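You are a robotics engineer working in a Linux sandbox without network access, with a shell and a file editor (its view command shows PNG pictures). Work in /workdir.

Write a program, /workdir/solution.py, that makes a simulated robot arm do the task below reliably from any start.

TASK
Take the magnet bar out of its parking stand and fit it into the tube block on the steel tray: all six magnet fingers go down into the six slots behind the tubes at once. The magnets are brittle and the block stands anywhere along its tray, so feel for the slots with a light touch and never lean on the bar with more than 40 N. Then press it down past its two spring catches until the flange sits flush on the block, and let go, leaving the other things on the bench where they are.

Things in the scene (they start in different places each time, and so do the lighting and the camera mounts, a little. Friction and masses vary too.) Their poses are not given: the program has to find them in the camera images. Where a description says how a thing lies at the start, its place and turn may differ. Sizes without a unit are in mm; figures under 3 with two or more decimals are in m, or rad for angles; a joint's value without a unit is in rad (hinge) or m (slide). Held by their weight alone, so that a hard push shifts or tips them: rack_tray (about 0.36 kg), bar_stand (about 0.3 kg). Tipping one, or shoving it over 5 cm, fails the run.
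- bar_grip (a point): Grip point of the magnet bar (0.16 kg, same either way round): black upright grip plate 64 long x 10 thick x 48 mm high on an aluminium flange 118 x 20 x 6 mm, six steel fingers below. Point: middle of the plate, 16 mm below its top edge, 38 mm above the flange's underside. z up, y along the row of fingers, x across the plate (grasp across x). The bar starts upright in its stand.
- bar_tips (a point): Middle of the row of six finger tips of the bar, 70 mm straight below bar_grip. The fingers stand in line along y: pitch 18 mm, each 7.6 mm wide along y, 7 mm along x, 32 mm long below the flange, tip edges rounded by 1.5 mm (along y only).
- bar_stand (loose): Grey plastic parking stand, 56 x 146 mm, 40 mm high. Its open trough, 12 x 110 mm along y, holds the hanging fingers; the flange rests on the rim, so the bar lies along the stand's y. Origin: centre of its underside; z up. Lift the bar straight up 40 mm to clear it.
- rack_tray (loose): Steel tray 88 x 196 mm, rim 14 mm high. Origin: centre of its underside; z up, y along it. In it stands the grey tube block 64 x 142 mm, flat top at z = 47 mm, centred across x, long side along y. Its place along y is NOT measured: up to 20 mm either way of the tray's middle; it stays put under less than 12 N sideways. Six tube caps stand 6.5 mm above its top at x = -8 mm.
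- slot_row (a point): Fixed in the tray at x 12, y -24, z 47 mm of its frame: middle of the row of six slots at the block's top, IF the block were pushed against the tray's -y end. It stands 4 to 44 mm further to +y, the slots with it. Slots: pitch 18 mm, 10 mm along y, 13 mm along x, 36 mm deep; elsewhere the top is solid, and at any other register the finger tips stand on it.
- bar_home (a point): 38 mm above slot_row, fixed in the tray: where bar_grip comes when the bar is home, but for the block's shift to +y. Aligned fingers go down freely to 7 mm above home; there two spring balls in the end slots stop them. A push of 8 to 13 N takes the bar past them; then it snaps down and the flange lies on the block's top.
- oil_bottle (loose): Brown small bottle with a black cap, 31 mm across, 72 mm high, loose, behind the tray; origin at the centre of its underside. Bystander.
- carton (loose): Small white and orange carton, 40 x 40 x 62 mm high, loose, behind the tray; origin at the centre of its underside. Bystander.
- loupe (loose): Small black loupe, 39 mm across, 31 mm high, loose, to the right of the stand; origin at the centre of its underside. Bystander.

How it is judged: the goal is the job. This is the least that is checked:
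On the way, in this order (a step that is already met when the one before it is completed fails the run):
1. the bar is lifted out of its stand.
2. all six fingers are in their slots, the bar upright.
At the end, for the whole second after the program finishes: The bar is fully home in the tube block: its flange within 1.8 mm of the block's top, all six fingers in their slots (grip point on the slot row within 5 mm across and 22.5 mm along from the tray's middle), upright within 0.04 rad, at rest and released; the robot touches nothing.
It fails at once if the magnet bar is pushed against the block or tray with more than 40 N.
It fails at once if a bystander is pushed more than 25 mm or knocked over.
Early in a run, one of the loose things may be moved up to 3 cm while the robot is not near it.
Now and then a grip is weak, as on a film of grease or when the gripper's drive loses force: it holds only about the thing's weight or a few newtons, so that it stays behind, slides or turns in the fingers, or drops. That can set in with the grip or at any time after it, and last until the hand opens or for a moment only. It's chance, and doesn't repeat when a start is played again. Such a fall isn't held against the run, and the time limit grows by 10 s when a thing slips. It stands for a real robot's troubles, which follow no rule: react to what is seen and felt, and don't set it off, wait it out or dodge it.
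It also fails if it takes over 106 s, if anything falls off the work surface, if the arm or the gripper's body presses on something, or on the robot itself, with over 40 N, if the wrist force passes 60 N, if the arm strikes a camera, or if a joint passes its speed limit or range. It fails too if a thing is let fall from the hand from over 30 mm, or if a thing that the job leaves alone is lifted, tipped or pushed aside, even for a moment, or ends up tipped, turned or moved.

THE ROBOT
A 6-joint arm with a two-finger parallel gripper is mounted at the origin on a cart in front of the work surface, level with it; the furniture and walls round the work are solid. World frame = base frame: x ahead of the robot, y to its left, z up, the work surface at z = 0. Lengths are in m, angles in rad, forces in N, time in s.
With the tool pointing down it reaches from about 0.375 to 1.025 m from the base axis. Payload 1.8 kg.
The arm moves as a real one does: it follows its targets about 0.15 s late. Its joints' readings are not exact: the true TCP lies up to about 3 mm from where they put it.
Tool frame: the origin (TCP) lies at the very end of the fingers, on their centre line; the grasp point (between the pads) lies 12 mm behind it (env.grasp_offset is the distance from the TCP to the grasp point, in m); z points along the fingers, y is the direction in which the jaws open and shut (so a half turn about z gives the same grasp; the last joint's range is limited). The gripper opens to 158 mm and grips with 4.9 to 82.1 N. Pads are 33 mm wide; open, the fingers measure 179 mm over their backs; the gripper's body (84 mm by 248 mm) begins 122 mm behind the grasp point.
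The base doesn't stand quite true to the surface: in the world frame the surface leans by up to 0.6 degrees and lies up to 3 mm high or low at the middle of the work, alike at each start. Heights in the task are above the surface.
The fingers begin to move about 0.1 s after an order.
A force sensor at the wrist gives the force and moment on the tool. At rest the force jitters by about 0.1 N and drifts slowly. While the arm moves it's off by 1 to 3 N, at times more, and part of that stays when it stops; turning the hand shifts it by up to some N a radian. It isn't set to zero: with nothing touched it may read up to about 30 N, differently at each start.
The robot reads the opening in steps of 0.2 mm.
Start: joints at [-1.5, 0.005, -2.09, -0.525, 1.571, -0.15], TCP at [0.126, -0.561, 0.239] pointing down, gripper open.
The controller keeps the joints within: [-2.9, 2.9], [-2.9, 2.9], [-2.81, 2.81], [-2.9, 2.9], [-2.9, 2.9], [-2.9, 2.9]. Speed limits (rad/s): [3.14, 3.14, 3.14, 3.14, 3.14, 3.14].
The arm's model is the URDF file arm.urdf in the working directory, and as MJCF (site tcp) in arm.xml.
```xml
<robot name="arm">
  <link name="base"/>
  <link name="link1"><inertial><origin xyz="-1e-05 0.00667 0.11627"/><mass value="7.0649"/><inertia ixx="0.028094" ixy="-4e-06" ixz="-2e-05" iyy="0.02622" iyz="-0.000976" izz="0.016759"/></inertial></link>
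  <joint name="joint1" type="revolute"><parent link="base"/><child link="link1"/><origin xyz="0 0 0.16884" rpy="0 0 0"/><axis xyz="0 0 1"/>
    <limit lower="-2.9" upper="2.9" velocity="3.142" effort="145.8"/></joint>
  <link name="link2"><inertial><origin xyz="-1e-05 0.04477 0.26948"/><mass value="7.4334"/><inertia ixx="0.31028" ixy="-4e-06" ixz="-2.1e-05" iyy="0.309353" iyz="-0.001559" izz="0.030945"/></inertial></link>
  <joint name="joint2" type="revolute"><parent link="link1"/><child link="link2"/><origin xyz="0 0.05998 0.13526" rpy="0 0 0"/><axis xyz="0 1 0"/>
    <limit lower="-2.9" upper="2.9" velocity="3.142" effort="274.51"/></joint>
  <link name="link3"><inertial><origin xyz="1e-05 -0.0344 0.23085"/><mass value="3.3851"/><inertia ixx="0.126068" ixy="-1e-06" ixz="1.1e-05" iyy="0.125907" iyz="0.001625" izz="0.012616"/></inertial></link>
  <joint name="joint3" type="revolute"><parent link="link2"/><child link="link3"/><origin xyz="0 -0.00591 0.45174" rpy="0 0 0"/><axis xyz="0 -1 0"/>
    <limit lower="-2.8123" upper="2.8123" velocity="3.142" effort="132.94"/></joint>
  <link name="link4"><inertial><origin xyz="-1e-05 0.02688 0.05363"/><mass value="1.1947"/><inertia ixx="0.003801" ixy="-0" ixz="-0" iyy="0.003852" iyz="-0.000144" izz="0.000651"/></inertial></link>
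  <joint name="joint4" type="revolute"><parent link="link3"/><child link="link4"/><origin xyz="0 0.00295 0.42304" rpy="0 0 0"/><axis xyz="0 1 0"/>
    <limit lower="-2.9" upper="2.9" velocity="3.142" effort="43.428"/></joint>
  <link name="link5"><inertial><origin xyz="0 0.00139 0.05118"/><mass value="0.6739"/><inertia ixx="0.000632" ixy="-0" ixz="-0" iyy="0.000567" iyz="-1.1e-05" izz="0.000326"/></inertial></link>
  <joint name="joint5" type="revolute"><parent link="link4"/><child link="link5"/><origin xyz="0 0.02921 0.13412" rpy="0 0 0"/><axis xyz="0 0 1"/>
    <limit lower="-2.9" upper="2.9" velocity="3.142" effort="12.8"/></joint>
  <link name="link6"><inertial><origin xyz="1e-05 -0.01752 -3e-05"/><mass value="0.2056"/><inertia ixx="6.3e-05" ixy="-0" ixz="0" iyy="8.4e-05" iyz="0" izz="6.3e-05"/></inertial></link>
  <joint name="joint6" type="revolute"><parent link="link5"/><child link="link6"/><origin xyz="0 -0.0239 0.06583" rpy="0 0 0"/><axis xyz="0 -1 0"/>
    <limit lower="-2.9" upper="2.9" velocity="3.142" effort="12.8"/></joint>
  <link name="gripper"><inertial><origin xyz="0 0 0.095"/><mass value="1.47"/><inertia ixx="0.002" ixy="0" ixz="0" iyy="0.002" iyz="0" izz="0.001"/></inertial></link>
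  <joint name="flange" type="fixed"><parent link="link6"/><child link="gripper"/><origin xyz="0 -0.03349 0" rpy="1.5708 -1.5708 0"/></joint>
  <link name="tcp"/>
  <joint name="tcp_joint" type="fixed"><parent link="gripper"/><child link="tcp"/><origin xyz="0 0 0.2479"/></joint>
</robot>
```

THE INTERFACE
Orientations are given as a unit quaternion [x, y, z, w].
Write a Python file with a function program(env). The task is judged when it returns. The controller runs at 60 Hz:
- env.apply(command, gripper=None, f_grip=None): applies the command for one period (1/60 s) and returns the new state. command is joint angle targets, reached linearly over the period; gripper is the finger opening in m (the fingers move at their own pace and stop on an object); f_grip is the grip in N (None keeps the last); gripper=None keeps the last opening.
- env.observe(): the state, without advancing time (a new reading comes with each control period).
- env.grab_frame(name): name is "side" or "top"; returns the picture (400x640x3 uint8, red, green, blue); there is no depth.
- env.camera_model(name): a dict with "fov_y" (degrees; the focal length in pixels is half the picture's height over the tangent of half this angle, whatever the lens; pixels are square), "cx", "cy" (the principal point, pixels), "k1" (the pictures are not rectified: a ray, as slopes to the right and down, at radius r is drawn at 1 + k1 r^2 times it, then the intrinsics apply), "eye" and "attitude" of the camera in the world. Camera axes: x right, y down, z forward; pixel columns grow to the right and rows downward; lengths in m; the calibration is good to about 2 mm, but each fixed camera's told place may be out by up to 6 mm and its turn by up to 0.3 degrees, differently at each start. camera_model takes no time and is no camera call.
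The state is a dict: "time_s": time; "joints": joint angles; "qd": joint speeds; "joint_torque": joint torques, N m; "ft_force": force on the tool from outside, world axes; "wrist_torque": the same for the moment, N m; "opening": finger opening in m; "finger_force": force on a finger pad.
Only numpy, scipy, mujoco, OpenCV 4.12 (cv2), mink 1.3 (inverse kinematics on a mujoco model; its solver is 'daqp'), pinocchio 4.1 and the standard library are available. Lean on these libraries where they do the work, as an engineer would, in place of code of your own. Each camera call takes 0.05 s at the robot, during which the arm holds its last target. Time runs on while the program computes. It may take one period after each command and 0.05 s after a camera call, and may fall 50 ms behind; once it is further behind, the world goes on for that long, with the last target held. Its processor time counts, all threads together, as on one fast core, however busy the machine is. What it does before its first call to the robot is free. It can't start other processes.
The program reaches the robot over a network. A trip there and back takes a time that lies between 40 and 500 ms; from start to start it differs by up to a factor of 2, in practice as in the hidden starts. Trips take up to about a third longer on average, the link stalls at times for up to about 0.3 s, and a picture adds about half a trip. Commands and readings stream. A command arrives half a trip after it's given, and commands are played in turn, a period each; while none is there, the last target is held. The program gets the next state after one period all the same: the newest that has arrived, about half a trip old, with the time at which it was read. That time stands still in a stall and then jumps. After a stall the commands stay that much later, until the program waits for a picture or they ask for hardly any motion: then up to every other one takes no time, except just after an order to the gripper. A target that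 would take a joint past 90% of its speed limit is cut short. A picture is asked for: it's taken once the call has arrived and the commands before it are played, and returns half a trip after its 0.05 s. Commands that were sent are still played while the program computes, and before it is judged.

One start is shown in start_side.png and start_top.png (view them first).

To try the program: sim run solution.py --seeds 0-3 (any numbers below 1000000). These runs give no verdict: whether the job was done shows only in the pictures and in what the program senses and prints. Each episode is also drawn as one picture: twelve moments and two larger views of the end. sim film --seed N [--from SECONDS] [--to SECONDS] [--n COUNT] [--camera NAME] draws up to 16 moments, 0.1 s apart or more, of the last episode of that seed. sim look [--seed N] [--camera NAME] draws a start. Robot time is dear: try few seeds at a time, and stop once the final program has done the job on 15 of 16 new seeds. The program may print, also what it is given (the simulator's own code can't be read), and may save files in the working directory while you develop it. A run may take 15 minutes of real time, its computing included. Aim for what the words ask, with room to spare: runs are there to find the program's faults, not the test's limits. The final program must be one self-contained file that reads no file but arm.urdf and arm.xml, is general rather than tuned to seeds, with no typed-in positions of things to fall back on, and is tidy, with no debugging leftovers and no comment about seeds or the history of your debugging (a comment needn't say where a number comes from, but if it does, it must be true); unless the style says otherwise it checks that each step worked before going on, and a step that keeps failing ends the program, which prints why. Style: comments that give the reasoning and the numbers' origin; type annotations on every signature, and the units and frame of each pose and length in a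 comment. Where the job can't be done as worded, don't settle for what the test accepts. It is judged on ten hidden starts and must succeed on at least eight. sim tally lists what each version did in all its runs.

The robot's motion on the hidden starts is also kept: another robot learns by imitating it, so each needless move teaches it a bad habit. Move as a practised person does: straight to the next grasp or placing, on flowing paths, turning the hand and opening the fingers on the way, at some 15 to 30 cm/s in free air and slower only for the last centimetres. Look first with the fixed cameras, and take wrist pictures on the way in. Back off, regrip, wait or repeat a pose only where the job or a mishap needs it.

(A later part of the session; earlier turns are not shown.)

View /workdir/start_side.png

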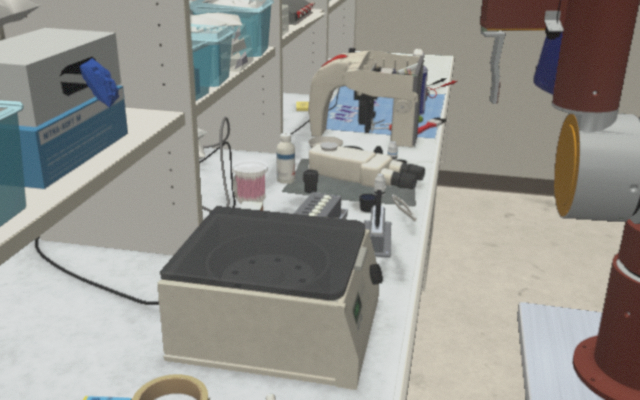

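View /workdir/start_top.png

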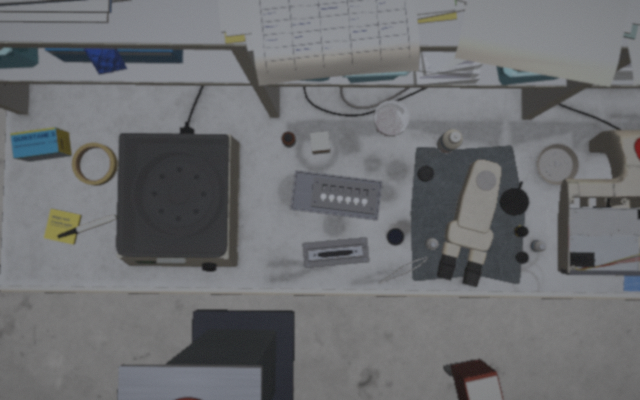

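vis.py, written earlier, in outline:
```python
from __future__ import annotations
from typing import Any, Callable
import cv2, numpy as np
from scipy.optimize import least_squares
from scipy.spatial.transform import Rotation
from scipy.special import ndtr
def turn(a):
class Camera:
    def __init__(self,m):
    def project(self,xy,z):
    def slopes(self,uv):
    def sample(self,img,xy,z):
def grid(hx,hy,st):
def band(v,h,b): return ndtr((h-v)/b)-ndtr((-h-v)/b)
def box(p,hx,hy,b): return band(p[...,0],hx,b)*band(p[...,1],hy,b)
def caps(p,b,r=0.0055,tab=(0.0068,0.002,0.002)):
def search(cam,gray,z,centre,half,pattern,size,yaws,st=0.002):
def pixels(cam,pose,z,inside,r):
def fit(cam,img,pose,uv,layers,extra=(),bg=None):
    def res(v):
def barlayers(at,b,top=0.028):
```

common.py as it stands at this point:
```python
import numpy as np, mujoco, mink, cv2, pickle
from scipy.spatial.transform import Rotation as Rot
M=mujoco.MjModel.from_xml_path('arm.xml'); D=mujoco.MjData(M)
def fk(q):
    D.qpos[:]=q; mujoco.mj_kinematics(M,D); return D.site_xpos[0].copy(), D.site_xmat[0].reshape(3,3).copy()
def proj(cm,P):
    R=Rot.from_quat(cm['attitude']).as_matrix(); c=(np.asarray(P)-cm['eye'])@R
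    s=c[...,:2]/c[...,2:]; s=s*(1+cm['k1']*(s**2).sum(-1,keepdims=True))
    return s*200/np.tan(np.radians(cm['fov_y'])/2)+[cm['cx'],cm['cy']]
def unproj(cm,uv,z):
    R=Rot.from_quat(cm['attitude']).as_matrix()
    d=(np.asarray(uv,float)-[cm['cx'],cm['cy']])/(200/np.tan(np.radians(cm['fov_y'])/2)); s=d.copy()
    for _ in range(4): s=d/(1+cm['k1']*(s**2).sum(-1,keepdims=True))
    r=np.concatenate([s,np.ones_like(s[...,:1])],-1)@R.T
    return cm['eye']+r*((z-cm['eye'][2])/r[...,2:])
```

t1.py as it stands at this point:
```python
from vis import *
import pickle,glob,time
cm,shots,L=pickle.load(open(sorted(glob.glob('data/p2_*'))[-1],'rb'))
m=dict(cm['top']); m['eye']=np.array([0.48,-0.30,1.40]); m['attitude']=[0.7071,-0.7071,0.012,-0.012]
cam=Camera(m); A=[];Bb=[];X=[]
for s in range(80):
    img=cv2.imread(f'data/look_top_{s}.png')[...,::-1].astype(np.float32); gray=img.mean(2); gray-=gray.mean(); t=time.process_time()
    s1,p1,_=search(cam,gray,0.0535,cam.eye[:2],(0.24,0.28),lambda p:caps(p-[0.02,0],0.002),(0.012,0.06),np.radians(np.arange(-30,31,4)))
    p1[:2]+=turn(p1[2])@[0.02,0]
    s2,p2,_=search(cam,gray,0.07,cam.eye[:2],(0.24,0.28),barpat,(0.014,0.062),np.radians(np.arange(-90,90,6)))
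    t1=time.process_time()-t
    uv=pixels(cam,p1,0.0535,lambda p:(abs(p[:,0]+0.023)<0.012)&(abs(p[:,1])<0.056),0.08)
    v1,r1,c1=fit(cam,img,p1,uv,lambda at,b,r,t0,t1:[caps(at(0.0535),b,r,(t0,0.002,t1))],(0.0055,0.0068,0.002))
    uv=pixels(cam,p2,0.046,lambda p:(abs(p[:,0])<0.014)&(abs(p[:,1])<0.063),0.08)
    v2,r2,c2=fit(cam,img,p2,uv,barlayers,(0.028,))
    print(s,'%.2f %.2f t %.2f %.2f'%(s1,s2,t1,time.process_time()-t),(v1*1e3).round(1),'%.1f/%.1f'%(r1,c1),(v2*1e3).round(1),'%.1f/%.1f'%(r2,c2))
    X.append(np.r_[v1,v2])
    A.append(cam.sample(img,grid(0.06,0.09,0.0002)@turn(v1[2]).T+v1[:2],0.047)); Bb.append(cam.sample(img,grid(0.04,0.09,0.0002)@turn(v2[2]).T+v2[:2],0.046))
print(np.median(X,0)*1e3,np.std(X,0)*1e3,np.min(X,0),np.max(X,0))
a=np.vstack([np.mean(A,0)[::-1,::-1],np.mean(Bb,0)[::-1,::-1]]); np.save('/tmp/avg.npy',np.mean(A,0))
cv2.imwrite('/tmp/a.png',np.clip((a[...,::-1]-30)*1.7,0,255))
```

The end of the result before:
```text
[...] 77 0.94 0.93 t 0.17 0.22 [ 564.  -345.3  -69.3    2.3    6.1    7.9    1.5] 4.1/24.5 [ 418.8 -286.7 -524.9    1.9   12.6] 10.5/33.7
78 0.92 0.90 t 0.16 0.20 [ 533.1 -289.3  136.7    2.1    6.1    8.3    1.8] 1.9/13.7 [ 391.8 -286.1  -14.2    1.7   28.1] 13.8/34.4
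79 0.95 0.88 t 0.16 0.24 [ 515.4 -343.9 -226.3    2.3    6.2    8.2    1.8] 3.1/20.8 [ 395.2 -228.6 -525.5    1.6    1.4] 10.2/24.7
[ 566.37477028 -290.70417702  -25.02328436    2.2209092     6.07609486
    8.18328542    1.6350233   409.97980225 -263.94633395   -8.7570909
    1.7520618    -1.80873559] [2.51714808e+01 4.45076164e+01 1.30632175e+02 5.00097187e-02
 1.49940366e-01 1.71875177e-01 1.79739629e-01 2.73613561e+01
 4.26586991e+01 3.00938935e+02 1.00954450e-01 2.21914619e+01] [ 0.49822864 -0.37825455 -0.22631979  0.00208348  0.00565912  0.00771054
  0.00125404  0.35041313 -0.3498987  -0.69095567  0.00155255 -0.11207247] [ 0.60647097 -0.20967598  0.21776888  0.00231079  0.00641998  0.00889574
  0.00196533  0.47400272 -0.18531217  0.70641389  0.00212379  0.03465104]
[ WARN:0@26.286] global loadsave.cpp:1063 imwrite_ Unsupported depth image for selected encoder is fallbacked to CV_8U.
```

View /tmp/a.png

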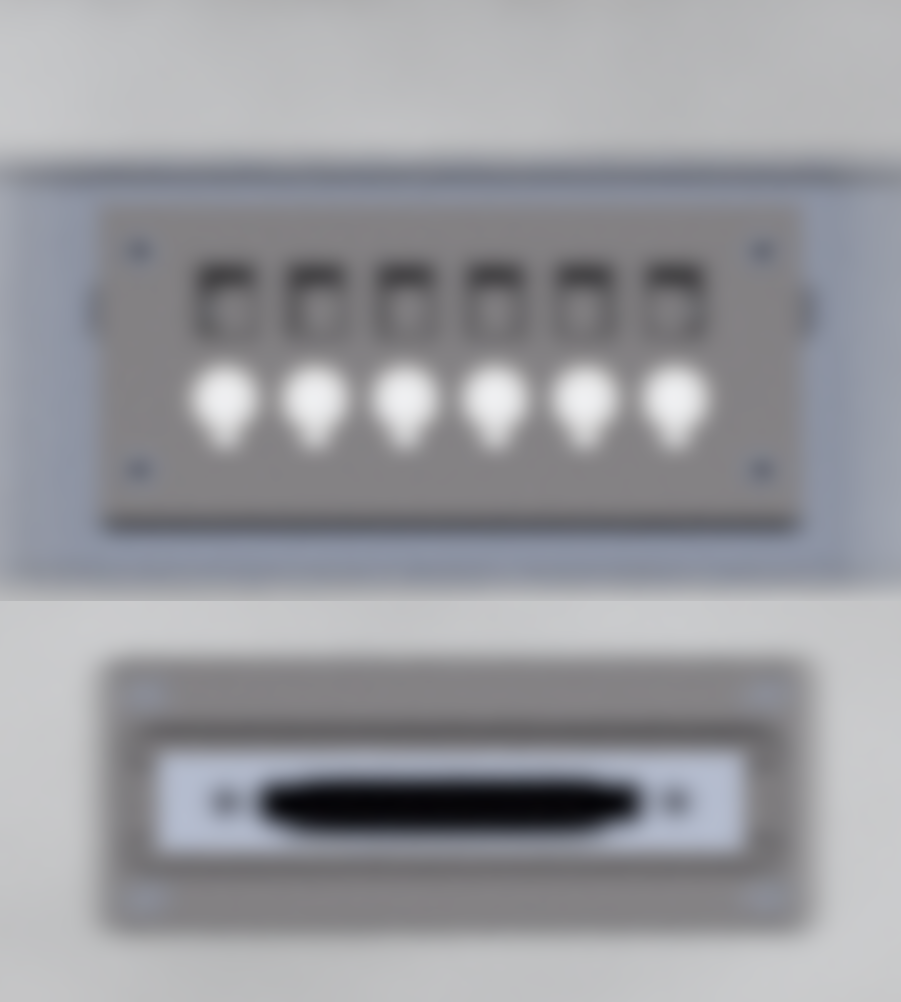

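```bash
cd /workdir; cat > t2.py <<'E'
from vis import *
from common import fk
import pickle,glob,time
cm,shots,L=pickle.load(open(sorted(glob.glob('data/p2_*'))[-1],'rb'))
m=dict(cm['top']); m['eye']=np.array([0.48,-0.30,1.40]); m['attitude']=[0.7071,-0.7071,0.012,-0.012]
cam=Camera(m); X=[]
def bl(at,b,gy,gx,hx):
    p=at(0.046)
    fl=box(p,0.010,0.059,b)
    pl=np.max([box(at(z),hx,0.032,b) for z in (0.046,0.062,0.078,0.094)]+[box(at(0.05),gx,gy,b)],0)
    sc=np.exp(-(p[:,0]**2+(abs(p[:,1])-0.045)**2)/(2*0.0025**2))
    return [fl,pl,sc]
for s in range(40):
    img=cv2.imread(f'data/look_top_{s}.png')[...,::-1].astype(np.float32); gray=img.mean(2); gray-=gray.mean()
    s2,p2,_=search(cam,gray,0.07,cam.eye[:2],(0.24,0.28),barpat,(0.014,0.062),np.radians(np.arange(-90,90,6)))
    uv=pixels(cam,p2,0.046,lambda p:(abs(p[:,0])<0.014)&(abs(p[:,1])<0.063),0.08)
    v,r,c=fit(cam,img,p2,uv,bl,(0.038,0.003,0.005))
    uv=pixels(cam,v[:3],0.046,lambda p:(abs(p[:,0])<0.008)&(abs(p[:,1])<0.054),0.08)
    v2,r2,c=fit(cam,img,p2,uv,lambda at,b:bl(at,b,*v[4:]))
    X.append(np.r_[v[3:]*1e3,r,r2,c,(v2-v[:4])*1e3])
np.set_printoptions(suppress=True,precision=2,linewidth=200)
print(np.median(X,0),np.std(X,0))
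cam=Camera(cm['top']); bg=shots[0][0].astype(np.float32)
for h in (0.20,0.21,0.22,0.23):
  print(h)
  for img,_,s in shots[1:]:
    img=img.astype(np.float32); p,R=fk(s['joints']); yaw=np.arctan2(-R[1,1],-R[0,1]); z=p[2]+h; pose=np.r_[p[:2]-R[:2,2]*h,yaw]
    red=img[...,0]-img[...,1]
    sc,p0,_=search(cam,np.clip(red,0,30),z,pose[:2],(0.16,0.16),lambda p:box(p,0.124,0.025,0.001)-box(p,0.12,0.022,0.001),(0.126,0.028),[yaw])
    q1=s['joints'][0]; ax=np.array([np.cos(q1),np.sin(q1)])@turn(yaw)
    def inside(p):
        arm=(abs(p@[-ax[1],ax[0]])<0.06)&(p@ax<0)
        return (abs(p[:,0])<0.13)&(abs(p[:,1])<0.031)&((abs(p[:,0])>0.114)|(abs(p[:,1])>0.016))&(abs(p[:,0])>0.065)&~arm
    uv=pixels(cam,p0,z,inside,0.14)
    def hl(at,b,a,w,da,dw):
        return [np.max([box(at(z-d),a+da,w+dw,b) for d in (0,0.02,0.04,0.06,0.08)],0),box(at(z),a+da,w+dw,b),box(at(z),a,w,b)]
    v,r,c=fit(cam,img,p0,uv,hl,(0.12,0.022,0.004,0.002),bg=bg*np.median(img.sum(2)/(bg.sum(2)+1)))
    o=((img[...,0]-img[...,2]>90)&(img[...,1]-img[...,2]>50)).astype('uint8'); o=cv2.morphologyEx(o,cv2.MORPH_OPEN,cv2.getStructuringElement(2,(21,21)))
    n,lab,st,ce=cv2.connectedComponentsWithStats(o); u=cam.project(p[:2],p[2]+0.34); k=1+np.argmin(np.linalg.norm(ce[1:]-u,axis=1))
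    dz=p[2]+h+0.13; dd=cam.eye[:2]+cam.slopes(ce[k])*(dz-cam.eye[2])-p[:2]
    print('%.2f'%sc,(p0-pose)*1e3,(v[:3]-pose)*1e3,v[3:]*1e3,'%.1f %.1f'%(r,c),len(uv),dd*1e3)
E
export OMP_NUM_THREADS=1; python t2.py
```

```text
[ 2.19 37.81  3.77  3.95  4.93  4.37 40.56  0.02  0.02  0.42  0.1 ] [0.1  0.44 0.59 0.74 1.16 1.05 5.9  0.11 0.19 2.09 0.1 ]
0.2
0.19 [0. 0. 0.] [-4.25 -3.25  3.75] [  1.8  124.26  24.91   5.92   1.65] 5.7 33.7 1669 [0.69 0.14]
0.21 [4. 0. 0.] [-0.45 -4.95  3.77] [  1.71 123.91  24.94   5.54   2.78] 4.1 40.2 1576 [ 2.16 -0.4 ]
0.14 [-4.  0.  0.] [1.41 1.88 1.26] [  1.8  123.93  24.71   5.42   1.58] 8.2 21.6 1390 [2.51 1.67]
0.14 [6. 4. 0.] [1.84 2.39 2.79] [  1.69 123.91  24.67   5.14   1.7 ] 6.8 22.7 1606 [2.54 2.24]
0.18 [-30. -30.   0.] [-316.7   153.97  155.3 ] [   6.63  523.65  105.43  -40.36 -105.45] 9.1 44.6 797 [2.69 2.22]
0.14 [2. 0. 0.] [6.4  1.71 3.78] [  1.75 124.02  24.66   5.44   1.72] 3.0 23.7 1265 [3.94 1.72]
0.21 [8. 4. 0.] [3.33 5.58 2.08] [  1.93 124.21  25.02   5.04   1.69] 8.0 40.5 1469 [2.95 2.8 ]
0.21
0.20 [2. 2. 0.] [-2.66 -2.24  3.77] [  1.78 123.12  24.7    5.84   1.62] 5.6 34.8 1683 [2.47 1.28]
0.20 [4. 2. 0.] [ 0.36 -3.63  3.78] [  1.73 122.9   24.78   5.18   2.83] 4.2 40.1 1594 [3.04 1.04]
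0.15 [-2.  2.  0.] [1.8  1.75 1.16] [  1.77 122.81  24.54   5.33   1.55] 9.6 23.9 1419 [2.95 1.5 ]
0.16 [0. 0. 0.] [2.27 2.19 2.91] [  1.78 122.79  24.33   5.64   1.7 ] 5.9 25.1 1639 [2.98 2.07]
0.19 [-30. -30.   0.] [1330.88  -64.   1111.95] [ 135.02  124.53  811.26 -465.76 -965.53] 12.3 44.1 813 [3.13 2.05]
0.15 [2. 0. 0.] [5.76 1.55 3.65] [  1.72 122.9   24.44   5.42   1.69] 3.0 25.0 1285 [3.23 1.56]
0.21 [0. 0. 0.] [3.51 4.73 2.14] [  1.99 123.03  24.76   5.44   1.7 ] 6.5 42.0 1485 [3.08 1.8 ]
0.22
0.21 [2. 2. 0.] [-1.05 -1.19  3.66] [  1.75 121.91  24.43   5.78   1.61] 5.7 34.7 1664 [4.25 2.42]
0.23 [2. 2. 0.] [ 1.14 -2.23  3.48] [  1.7  121.57  24.46   5.54   2.48] 5.3 39.0 1640 [3.92 2.48]
0.20 [2. 2. 0.] [2.16 1.6  1.9 ] [  1.68 121.63  24.31   5.26   1.55] 13.0 25.1 1443 [3.4  1.34]
0.21 [2. 2. 0.] [2.57 1.96 2.91] [  1.73 121.75  24.19   5.12   1.62] 6.1 25.2 1665 [3.42 1.9 ]
0.20 [-30. -30.   0.] [1115.57 -424.36 1366.6 ] [  89.62  -41.09  998.77 -167.37   36.74] 12.4 43.4 826 [3.57 1.88]
0.19 [6. 2. 0.] [5.13 1.39 3.73] [  1.76 121.76  24.14   5.47   1.72] 4.2 28.1 1293 [2.52 1.39]
0.24 [4. 2. 0.] [3.54 3.73 2.1 ] [  1.9  122.01  24.55   4.88   1.59] 7.5 40.8 1513 [3.21 0.79]
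0.23
0.23 [2. 2. 0.] [ 0.58 -0.14  3.6 ] [  1.74 120.69  24.15   5.72   1.61] 5.6 34.8 1625 [6.02 3.56]
0.27 [2. 2. 0.] [ 1.93 -0.74  2.95] [  1.56 120.28  24.08   5.79   2.09] 5.0 38.5 1677 [4.8  3.92]
0.24 [2. 2. 0.] [2.55 1.46 1.95] [  1.66 120.5   24.09   5.2    1.53] 14.4 25.1 1462 [3.84 1.17]
0.25 [4. 2. 0.] [2.97 1.81 2.9 ] [  1.69 120.64  23.99   5.07   1.59] 6.8 25.1 1698 [3.87 1.73]
0.21 [-30. -30.   0.] [   70.53  -590.54 -2292.82] [ -36.23 -322.41  154.36  362.77   27.04] 20.8 42.5 843 [4.01 1.71]
0.24 [4. 2. 0.] [4.49 1.24 3.69] [  1.73 120.63  23.94   5.41   1.69] 4.1 27.5 1326 [1.82 1.23]
0.28 [4. 0. 0.] [3.65 2.83 1.98] [  1.92 120.9   24.34   4.76   1.56] 8.2 40.5 1547 [ 3.34 -0.21]
```

```bash
cd /workdir; cat > core.py <<'E'
from __future__ import annotations

from typing import Any, Callable, Iterable

import cv2
import mink
import mujoco
import numpy as np
from scipy.interpolate import BSpline
from scipy.optimize import least_squares
from scipy.spatial.transform import Rotation
from scipy.special import ndtr

Array = np.ndarray
Cut = Callable[[float], Array]
cv2.setNumThreads(1)

PERIOD = 1 / 60
PITCH = 0.018
CAP_X = -0.020
CAP_Z = 0.0535
BLOCK_Z = 0.047
RIM_Z = 0.040
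FLANGE_T = 0.006
DISC_UP = 0.350
DISC_R = 0.031


class Failure(Exception):
    """A step did not work and there is no safe way to go on."""


def turn(yaw: float) -> Array:
    c, s = np.cos(yaw), np.sin(yaw)
    return np.array([[c, -s], [s, c]])


def grid(half_x: float, half_y: float, step: float) -> Array:
    nx, ny = round(half_x / step), round(half_y / step)
    return step * np.stack(np.meshgrid(np.arange(-nx, nx + 1), np.arange(-ny, ny + 1), indexing="ij"), -1)


def box(p: Array, half_x: float, half_y: float, blur: float) -> Array:
    half = np.array([half_x, half_y])
    return (ndtr((half - p) / blur) - ndtr((-half - p) / blur)).prod(-1)


def disc(p: Array, radius: float, blur: float) -> Array:
    return ndtr((radius - np.linalg.norm(p, axis=-1)) / blur)


def caps(p: Array, blur: float) -> Array:
    p = p.copy()
    p[..., 1] -= PITCH * np.clip(np.floor(p[..., 1] / PITCH) + 0.5, -2.5, 2.5)
    return np.minimum(1.0, disc(p, 0.0061, blur) + box(p + [0.0082, 0.0], 0.002, 0.0016, blur))


class Camera:
    def __init__(self, model: dict[str, Any]) -> None:
        self.eye = np.asarray(model["eye"], float)
        self.axes = Rotation.from_quat(model["attitude"]).as_matrix()
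        self.focal = 200 / np.tan(np.radians(model["fov_y"]) / 2)
        self.centre = np.array([model["cx"], model["cy"]])
        self.k1 = model["k1"]

    def project(self, xy: Array, z: float | Array) -> Array:
        points = np.concatenate([xy, np.broadcast_to(z, xy.shape[:-1])[..., None]], -1)
        local = (points - self.eye) @ self.axes
        ray = local[..., :2] / local[..., 2:]
        return ray * (1 + self.k1 * (ray**2).sum(-1, keepdims=True)) * self.focal + self.centre

    def slopes(self, pixels: Array) -> Array:
        ray = drawn = (pixels - self.centre) / self.focal
        for _ in range(3):
            ray = drawn / (1 + self.k1 * (ray**2).sum(-1, keepdims=True))
        world = np.concatenate([ray, np.ones_like(ray[..., :1])], -1) @ self.axes.T
        return world[..., :2] / world[..., 2:]

    def sample(self, image: Array, xy: Array, z: float) -> Array:
        pixels = self.project(xy, z).astype(np.float32)
        return cv2.remap(image, pixels, None, cv2.INTER_LINEAR, borderMode=cv2.BORDER_REPLICATE)


class View:
    def __init__(self, camera: Camera, picture: Array, hidden_by: Iterable[Array] = ()) -> None:
        self.camera = camera
        self.rgb = picture.astype(np.float32)
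        self.grey = self.rgb.mean(2)
        self.clear = np.ones(self.grey.shape, np.float32)
        for corners in hidden_by:
            pixels = camera.project(corners[:, :2], corners[:, 2]).round().astype(np.int32)
            cv2.fillConvexPoly(self.clear, cv2.convexHull(pixels), 0.0)

    def search(self, image: Array, pattern: Callable[[Array], Array], size: tuple[float, float], z: float,
               near: Array, reach: float, yaws: Iterable[float]) -> tuple[Array, float]:
        step, radius = 0.002, float(np.hypot(*size))
        points = near[:2] + grid(reach + radius, reach + radius, step)
        seen = np.floor(self.camera.sample(self.clear, points, z) + 0.01)
        plane = self.camera.sample(image, points, z)
        plane = (plane - plane.mean()) * seen
        cell = grid(radius, radius, step)

        def total(field: Array, kernel: Array) -> Array:
            if field is seen and seen.all():
                return kernel.sum()
            return cv2.matchTemplate(field, kernel, cv2.TM_CCORR)

        best, best_score = near, -1.0
        for yaw in yaws:
            local = cell @ turn(yaw)
            window = (np.abs(local) <= size).all(-1).astype(np.float32)
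            shape = pattern(local).astype(np.float32)
            shape = (shape - shape[window > 0].mean()) / shape[window > 0].std() * window
            n = np.maximum(total(seen, window), 1.0)
            sum_s, sum_p = total(seen, shape), total(plane, window)
            var_s = np.maximum(total(seen, shape**2) - sum_s**2 / n, 0.05 * window.sum())
            var_p = np.maximum(total(plane**2, window) - sum_p**2 / n, 9.0 * n)
            score = (total(plane, shape) - sum_s * sum_p / n) / np.sqrt(var_s * var_p)
            i, j = np.unravel_index(score.argmax(), score.shape)
            if score[i, j] > best_score:
                best = np.r_[points[i + len(cell) // 2, j + len(cell) // 2], yaw]
                best_score = float(score[i, j])
        return best, best_score

    def fit(self, image: Array, layers: Callable[[Cut, float], list[Array]], inside: Callable[[Array], Array],
            z: float, guess: Array) -> tuple[Array, float]:
        camera = self.camera
        pixels = (camera.project(guess[:2], z).round() + grid(60, 60, 1)).reshape(-1, 2).astype(int)
        pixels = pixels[((pixels >= 0) & (pixels < self.grey.shape[::-1])).all(1)]
        pixels = pixels[self.clear[pixels[:, 1], pixels[:, 0]] > 0]
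        slopes = camera.slopes(pixels)

        def cutter(pose: Array, rays: Array) -> Cut:
            return lambda height: (camera.eye[:2] + rays * (height - camera.eye[2]) - pose[:2]) @ turn(pose[2])

        used = inside(cutter(guess, slopes)(z))
        if used.sum() < 50:
            return guess, 0.0
        values = image[pixels[used, 1], pixels[used, 0]].reshape(used.sum(), -1).astype(float)
        slopes = slopes[used]
        scale = np.array([0.001, 0.001, 0.02, 0.001])
        start = np.r_[guess, 0.002]

        def misfit(change: Array) -> Array:
            v = start + scale * (change - 1)
            basis = np.column_stack([np.ones(len(values))] + layers(cutter(v, slopes), v[3]))
            return (values - basis @ np.linalg.lstsq(basis, values, rcond=None)[0]).ravel()

        result = least_squares(misfit, np.ones(4), loss="soft_l1", f_scale=4.0, diff_step=None, xtol=1e-3, max_nfev=20)
        explained = 1 - np.mean(result.fun**2) / values.var(0).mean()
        return (start + scale * (result.x - 1))[:3], float(explained)


def find_slots(view: View) -> Array:
    yaws = np.radians(np.arange(-48, 49, 4))
    row, _ = view.search(view.grey, lambda p: caps(p, 0.002), (0.012, 0.060), CAP_Z, view.camera.eye, 0.22, yaws)
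    row, quality = view.fit(view.rgb, lambda cut, blur: [caps(cut(CAP_Z), blur)],
                            lambda p: (np.abs(p + [0.003, 0.0]) < [0.012, 0.056]).all(1), CAP_Z, row)
    print('slots', row, quality)
    if quality < 0.8:
        raise Failure("the six tube caps are not to be seen")
    return np.r_[row[:2] - turn(row[2]) @ [CAP_X, 0.0], row[2]]


def find_bar(view: View, near: Array, reach: float, rest_z: float = RIM_Z) -> Array | None:
    top = rest_z + FLANGE_T

    def layers(cut: Cut, blur: float) -> list[Array]:
        plate = [box(cut(top + up), 0.0045, 0.032, blur) for up in (0.0, 0.016, 0.032, 0.048)]
        gussets = box(cut(top + 0.004), 0.0035, 0.038, blur)
        screws = disc(np.abs(cut(top)) - [0.0, 0.045], 0.002, blur)
        return [box(cut(top), 0.010, 0.059, blur), np.max(plate + [gussets], 0), screws]

    def pattern(p: Array) -> Array:
        return box(p, 0.010, 0.059, 0.002) - 3 * box(p, 0.0055, 0.035, 0.002)

    yaws = np.radians(np.arange(-90, 90, 6))
    bar, _ = view.search(view.grey, pattern, (0.014, 0.062), top + 0.02, near, reach, yaws)
    bar, quality = view.fit(view.rgb, layers, lambda p: (np.abs(p) < [0.013, 0.062]).all(1), top, bar)
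    print('bar', bar, quality)
    return bar if quality > 0.85 else None


def follow_slots(view: View, first: View, slots: Array) -> Array:
    size = (0.046, 0.090)
    to_block = np.array([-0.012, 0.0])
    block = np.r_[slots[:2] + turn(slots[2]) @ to_block, slots[2]]
    patch = first.camera.sample(first.rgb, block[:2] + grid(0.11, 0.11, 0.001) @ turn(block[2]).T, BLOCK_Z)

    def looks(p: Array) -> Array:
        index = np.moveaxis(p / 0.001 + len(patch) // 2, -1, 0)
        return np.stack([map_coordinates(patch[..., c], index, order=1, mode="nearest") for c in range(3)], -1)

    def refine(guess: Array) -> tuple[Array, float]:
        return view.fit(view.rgb, lambda cut, _: [looks(cut(BLOCK_Z))], lambda p: (np.abs(p) < size).all(1), BLOCK_Z, guess)

    now, quality = refine(block)
    print('follow', (now - block).round(4), quality)
    if quality > 0.9 and np.linalg.norm(now[:2] - block[:2]) < 0.001:
        return slots
    yaws = block[2] + np.radians(np.arange(-12, 13, 4))
    now, quality = refine(view.search(view.grey, lambda p: looks(p).mean(-1), size, BLOCK_Z, block, 0.05, yaws)[0])
    print('follow2', (now - block).round(4), quality)
    if quality < 0.7:
        raise Failure("lost sight of the tray")
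    return np.r_[now[:2] - turn(now[2]) @ to_block, now[2]]

from scipy.ndimage import map_coordinates

def camera_error(camera: Camera, picture: Array, centre: Array, to_elbow: Array) -> Array:
    view = View(camera, picture)
    orange = view.rgb[..., 1] - view.rgb[..., 2]
    seen, _ = view.search(orange, lambda p: disc(p, DISC_R, 0.002), (0.04, 0.04), centre[2], centre, 0.025, [0.0])

    def rim(p: Array) -> Array:
        r = np.linalg.norm(p, axis=1)
        return (np.abs(r - DISC_R) < 0.008) & (p @ to_elbow < 0.85 * r)

    seen, quality = view.fit(orange, lambda cut, blur: [disc(cut(centre[2]), DISC_R, blur)], rim, centre[2], seen)
    print('hand', ((seen[:2] - centre[:2]) * 1e3).round(2), quality)
    if quality < 0.8:
        raise Failure("the wrist is not seen where the joints put it")
    return seen[:2] - centre[:2]


class Arm:
    def __init__(self, env: Any) -> None:
        self.env = env
        self.model = mujoco.MjModel.from_xml_path("arm.xml")
        self.solver = mink.Configuration(self.model)
        self.sensed = mink.Configuration(self.model)
        self.task = mink.FrameTask("tcp", "site", position_cost=1.0, orientation_cost=1.0)
        self.state = env.observe()
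        self.solver.update(np.array(self.state["joints"]))
        self.target = self.pose()
        self.opening = None
        self.grip = 30.0

    def frame(self, name: str, kind: str) -> mink.SE3:
        self.sensed.update(np.array(self.state["joints"]))
        return self.sensed.get_transform_frame_to_world(name, kind)

    def pose(self) -> Array:
        tcp = self.frame("tcp", "site")
        jaw = -tcp.rotation().as_matrix()[:, 1]
        return np.r_[tcp.translation(), np.arctan2(jaw[1], jaw[0])]

    def step(self, target: Array) -> None:
        c, s = np.cos(target[3]), np.sin(target[3])
        down = mink.SO3.from_matrix(np.array([[s, -c, 0.0], [-c, -s, 0.0], [0.0, 0.0, -1.0]]))
        self.task.set_target(mink.SE3.from_rotation_and_translation(down, target[:3]))
        for _ in range(2):
            self.solver.integrate_inplace(mink.solve_ik(self.solver, [self.task], 1.0, "daqp", 1e-9), 1.0)
        self.target = np.array(target, float)
        self.state = self.env.apply(self.solver.q, gripper=self.opening, f_grip=self.grip)

    def hold(self, seconds: float) -> Array:
        forces = []
        for _ in range(round(seconds / PERIOD)):
            self.step(self.target)
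            forces.append(self.state["ft_force"])
        return np.mean(forces, 0)

    def path(self, corners: list[Array], speed: float) -> Array:
        points = np.array([self.target] + corners)
        degree = min(3, len(points) - 1)
        knots = np.r_[np.zeros(degree), np.linspace(0, 1, len(points) - degree + 1), np.ones(degree)]
        curve = BSpline(knots, points, degree)(np.linspace(0, 1, 200))
        along = np.r_[0, np.cumsum(np.linalg.norm(np.diff(curve, axis=0) * [1, 1, 1, 0.12], axis=1))]
        seconds = max(1.875 * along[-1] / speed, np.sqrt(5.77 * along[-1] / 0.8), 0.1)
        u = np.linspace(0, 1, round(seconds / PERIOD) + 1)[1:]
        gone = along[-1] * u**3 * (10 - 15 * u + 6 * u**2)
        return np.column_stack([np.interp(gone, along, column) for column in curve.T])

    def move(self, corners: list[Array], speed: float) -> None:
        for target in self.path(corners, speed):
            self.step(target)

    def outline(self, holding: bool) -> list[Array]:
        pose = self.pose()

        def block(x: tuple[float, float], y: tuple[float, float], z: tuple[float, float], yaw: float) -> Array:
            corners = np.stack(np.meshgrid(x, y, z), -1).reshape(-1, 3)
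            return pose[:3] + np.c_[corners[:, :2] @ turn(yaw).T, corners[:, 2]]

        heading = self.state["joints"][0]
        solids = [block((-0.135, 0.135), (-0.035, 0.035), (0.12, 0.23), pose[3]),
                  block((-0.05, 0.05), (-0.025, 0.025), (0.0, 0.12), pose[3]),
                  block((-0.025, 0.025), (0.0, 0.085), (0.11, 0.15), pose[3]),
                  block((-0.4, 0.0), (-0.045, 0.045), (0.27, 0.35), heading),
                  np.vstack([block((-0.04, 0.04), (-0.017, 0.017), (0.23, 0.35), a) for a in np.arange(4) * np.pi / 4])]
        if holding:
            solids.append(block((-0.018, 0.018), (-0.068, 0.068), (-0.05, 0.0), pose[3]))
        return solids


def look(arm: Arm, camera: Camera, holding: bool = False) -> tuple[View, Array]:
    picture = arm.env.grab_frame("top")
    arm.state = arm.env.observe()
    centre = arm.frame("tcp", "site").apply(np.array([0.0, 0.0, -DISC_UP]))
    heading = arm.state["joints"][0]
    error = camera_error(camera, picture, centre, -np.array([np.cos(heading), np.sin(heading)]))
    return View(camera, picture, [solid + np.r_[error, 0.0] for solid in arm.outline(holding)]), error
E
cat > rec.py <<'E'

import pickle as _pk, time as _tm
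class _Rec:
    def __init__(s,env): s.e=env; s.log=[]; s.pics=[]; s.grasp_offset=env.grasp_offset; s.tag=''
    def apply(s,q,gripper=None,f_grip=None):
        st=s.e.apply(q,gripper=gripper,f_grip=f_grip); s.log.append((np.array(q),gripper,st,s.tag)); return st
    def observe(s): return s.e.observe()
    def camera_model(s,n): return s.e.camera_model(n)
    def grab_frame(s,n):
        im=s.e.grab_frame(n); s.pics.append((n,im,s.e.observe(),len(s.log))); return im
_inner=program
def program(env):
    r=_Rec(env)
    try: _inner(r)
    finally:
        cm={n:env.camera_model(n) for n in ('top','side')}
        f='data/run_%d.pkl'%_tm.time_ns(); print(f); _pk.dump((cm,r.pics,r.log),open(f,'wb'))
E
cat > t3.py <<'E'
from core import *
import pickle,glob,time
cm,shots,L=pickle.load(open(sorted(glob.glob('data/p2_*'))[-1],'rb'))
cam=Camera(cm['top'])
class E:
    def observe(s): return shots[s.i][2]
    def grab_frame(s,n): return shots[s.i][0]
e=E(); e.i=0; arm=Arm(e); t=time.process_time()
first=View(cam,shots[0][0]); sl=find_slots(first); bar=find_bar(first,cam.eye,0.22); print(time.process_time()-t)
T=[]
for e.i in range(1,8):
    t=time.process_time(); v,err=look(arm,cam,True); t1=time.process_time()-t; follow_slots(v,first,sl);print(t1,time.process_time()-t)
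    T.append((v.rgb*(0.6+0.6*v.clear[...,None]))[80:380,200:480,::-1])
cv2.imwrite('/tmp/a.png',np.vstack([np.hstack(T[:4]),np.hstack(T[3:])]).clip(0,255).astype('uint8'))
E
OMP_NUM_THREADS=1 python t3.py
```

View /tmp/a.png

```text
slots [ 0.56691962 -0.266354   -0.18448644] 0.9881916998316883
bar [ 0.41584906 -0.27234582 -0.03237486] 0.9839880263525512
0.39423427
hand [3.19 4.48] 0.6489895662045351
Traceback (most recent call last):
  File "/workdir/t3.py", line 12, in <module>
    t=time.process_time(); v,err=look(arm,cam,True); t1=time.process_time()-t; follow_slots(v,first,sl);print(t1,time.process_time()-t)
                                 ~~~~^^^^^^^^^^^^^^
  File "/workdir/core.py", line 302, in look
    error = camera_error(camera, picture, centre, -np.array([np.cos(heading), np.sin(heading)]))
  File "/workdir/core.py", line 222, in camera_error
    raise Failure("the wrist is not seen where the joints put it")
core.Failure: the wrist is not seen where the joints put it
```

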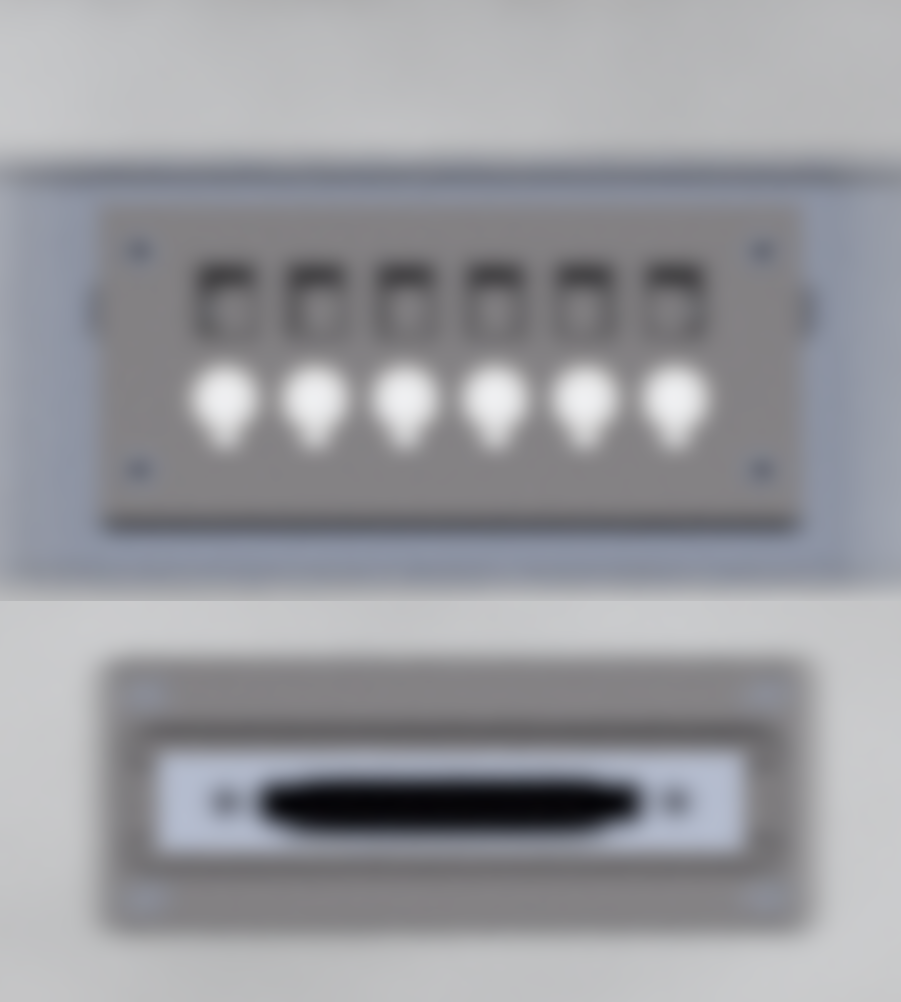

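```bash
cd /workdir; sed -i 's/^DISC_R = .*/DISC_R = 0.028/' core.py; OMP_NUM_THREADS=1 python t3.py
```

View /tmp/a.png

```text
slots [ 0.56691962 -0.266354   -0.18448644] 0.9881916998316883
bar [ 0.41584906 -0.27234582 -0.03237486] 0.9839880263525512
0.44945783799999994
hand [4.24 2.38] 0.9788250473301348
follow [-0.0009  0.0012  0.0264] 0.09907566216860919
follow2 [ 0.0141  0.01   -0.0015] 0.960115520595571
0.03484216299999998 0.235673829
hand [3.85 2.55] 0.9815553463259926
follow [-0.0006  0.0019  0.0079] 0.1111680877444593
follow2 [ 0.0141  0.01   -0.0019] 0.960103349952811
0.03713592700000001 0.19689326200000012
hand [3.46 1.12] 0.9845324629758786
follow [ 0.0013 -0.001  -0.0259] 0.14831110791093738
follow2 [ 0.014   0.01   -0.0008] 0.9574019190616612
0.02581184900000011 0.13454805199999997
hand [3.75 1.58] 0.985337578189526
follow [ 0.0004  0.0015 -0.0251] 0.09681548606430523
follow2 [ 0.014   0.01   -0.0005] 0.9595296707648717
0.02790087200000002 0.13238110200000008
hand [3.73 1.61] 0.9858845533848504
follow [-0.0002  0.0019  0.0088] 0.09030404752565446
follow2 [ 0.014   0.01   -0.0005] 0.9588958622970485
0.02308300399999985 0.12261051899999997
hand [2.55 1.32] 0.9768774113274402
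follow [-0.0017  0.0012  0.0114] 0.03561523475925288
follow2 [ 0.0145  0.0098 -0.0016] 0.9668481553225028
0.02741196800000001 0.12492978100000007
hand [3.53 0.81] 0.9781358597212911
follow [-0.0001  0.0001  0.0013] 0.1128796253038774
follow2 [ 0.0142  0.01   -0.0026] 0.9634343008768755
0.026023786000000104 0.1564542590000002
```

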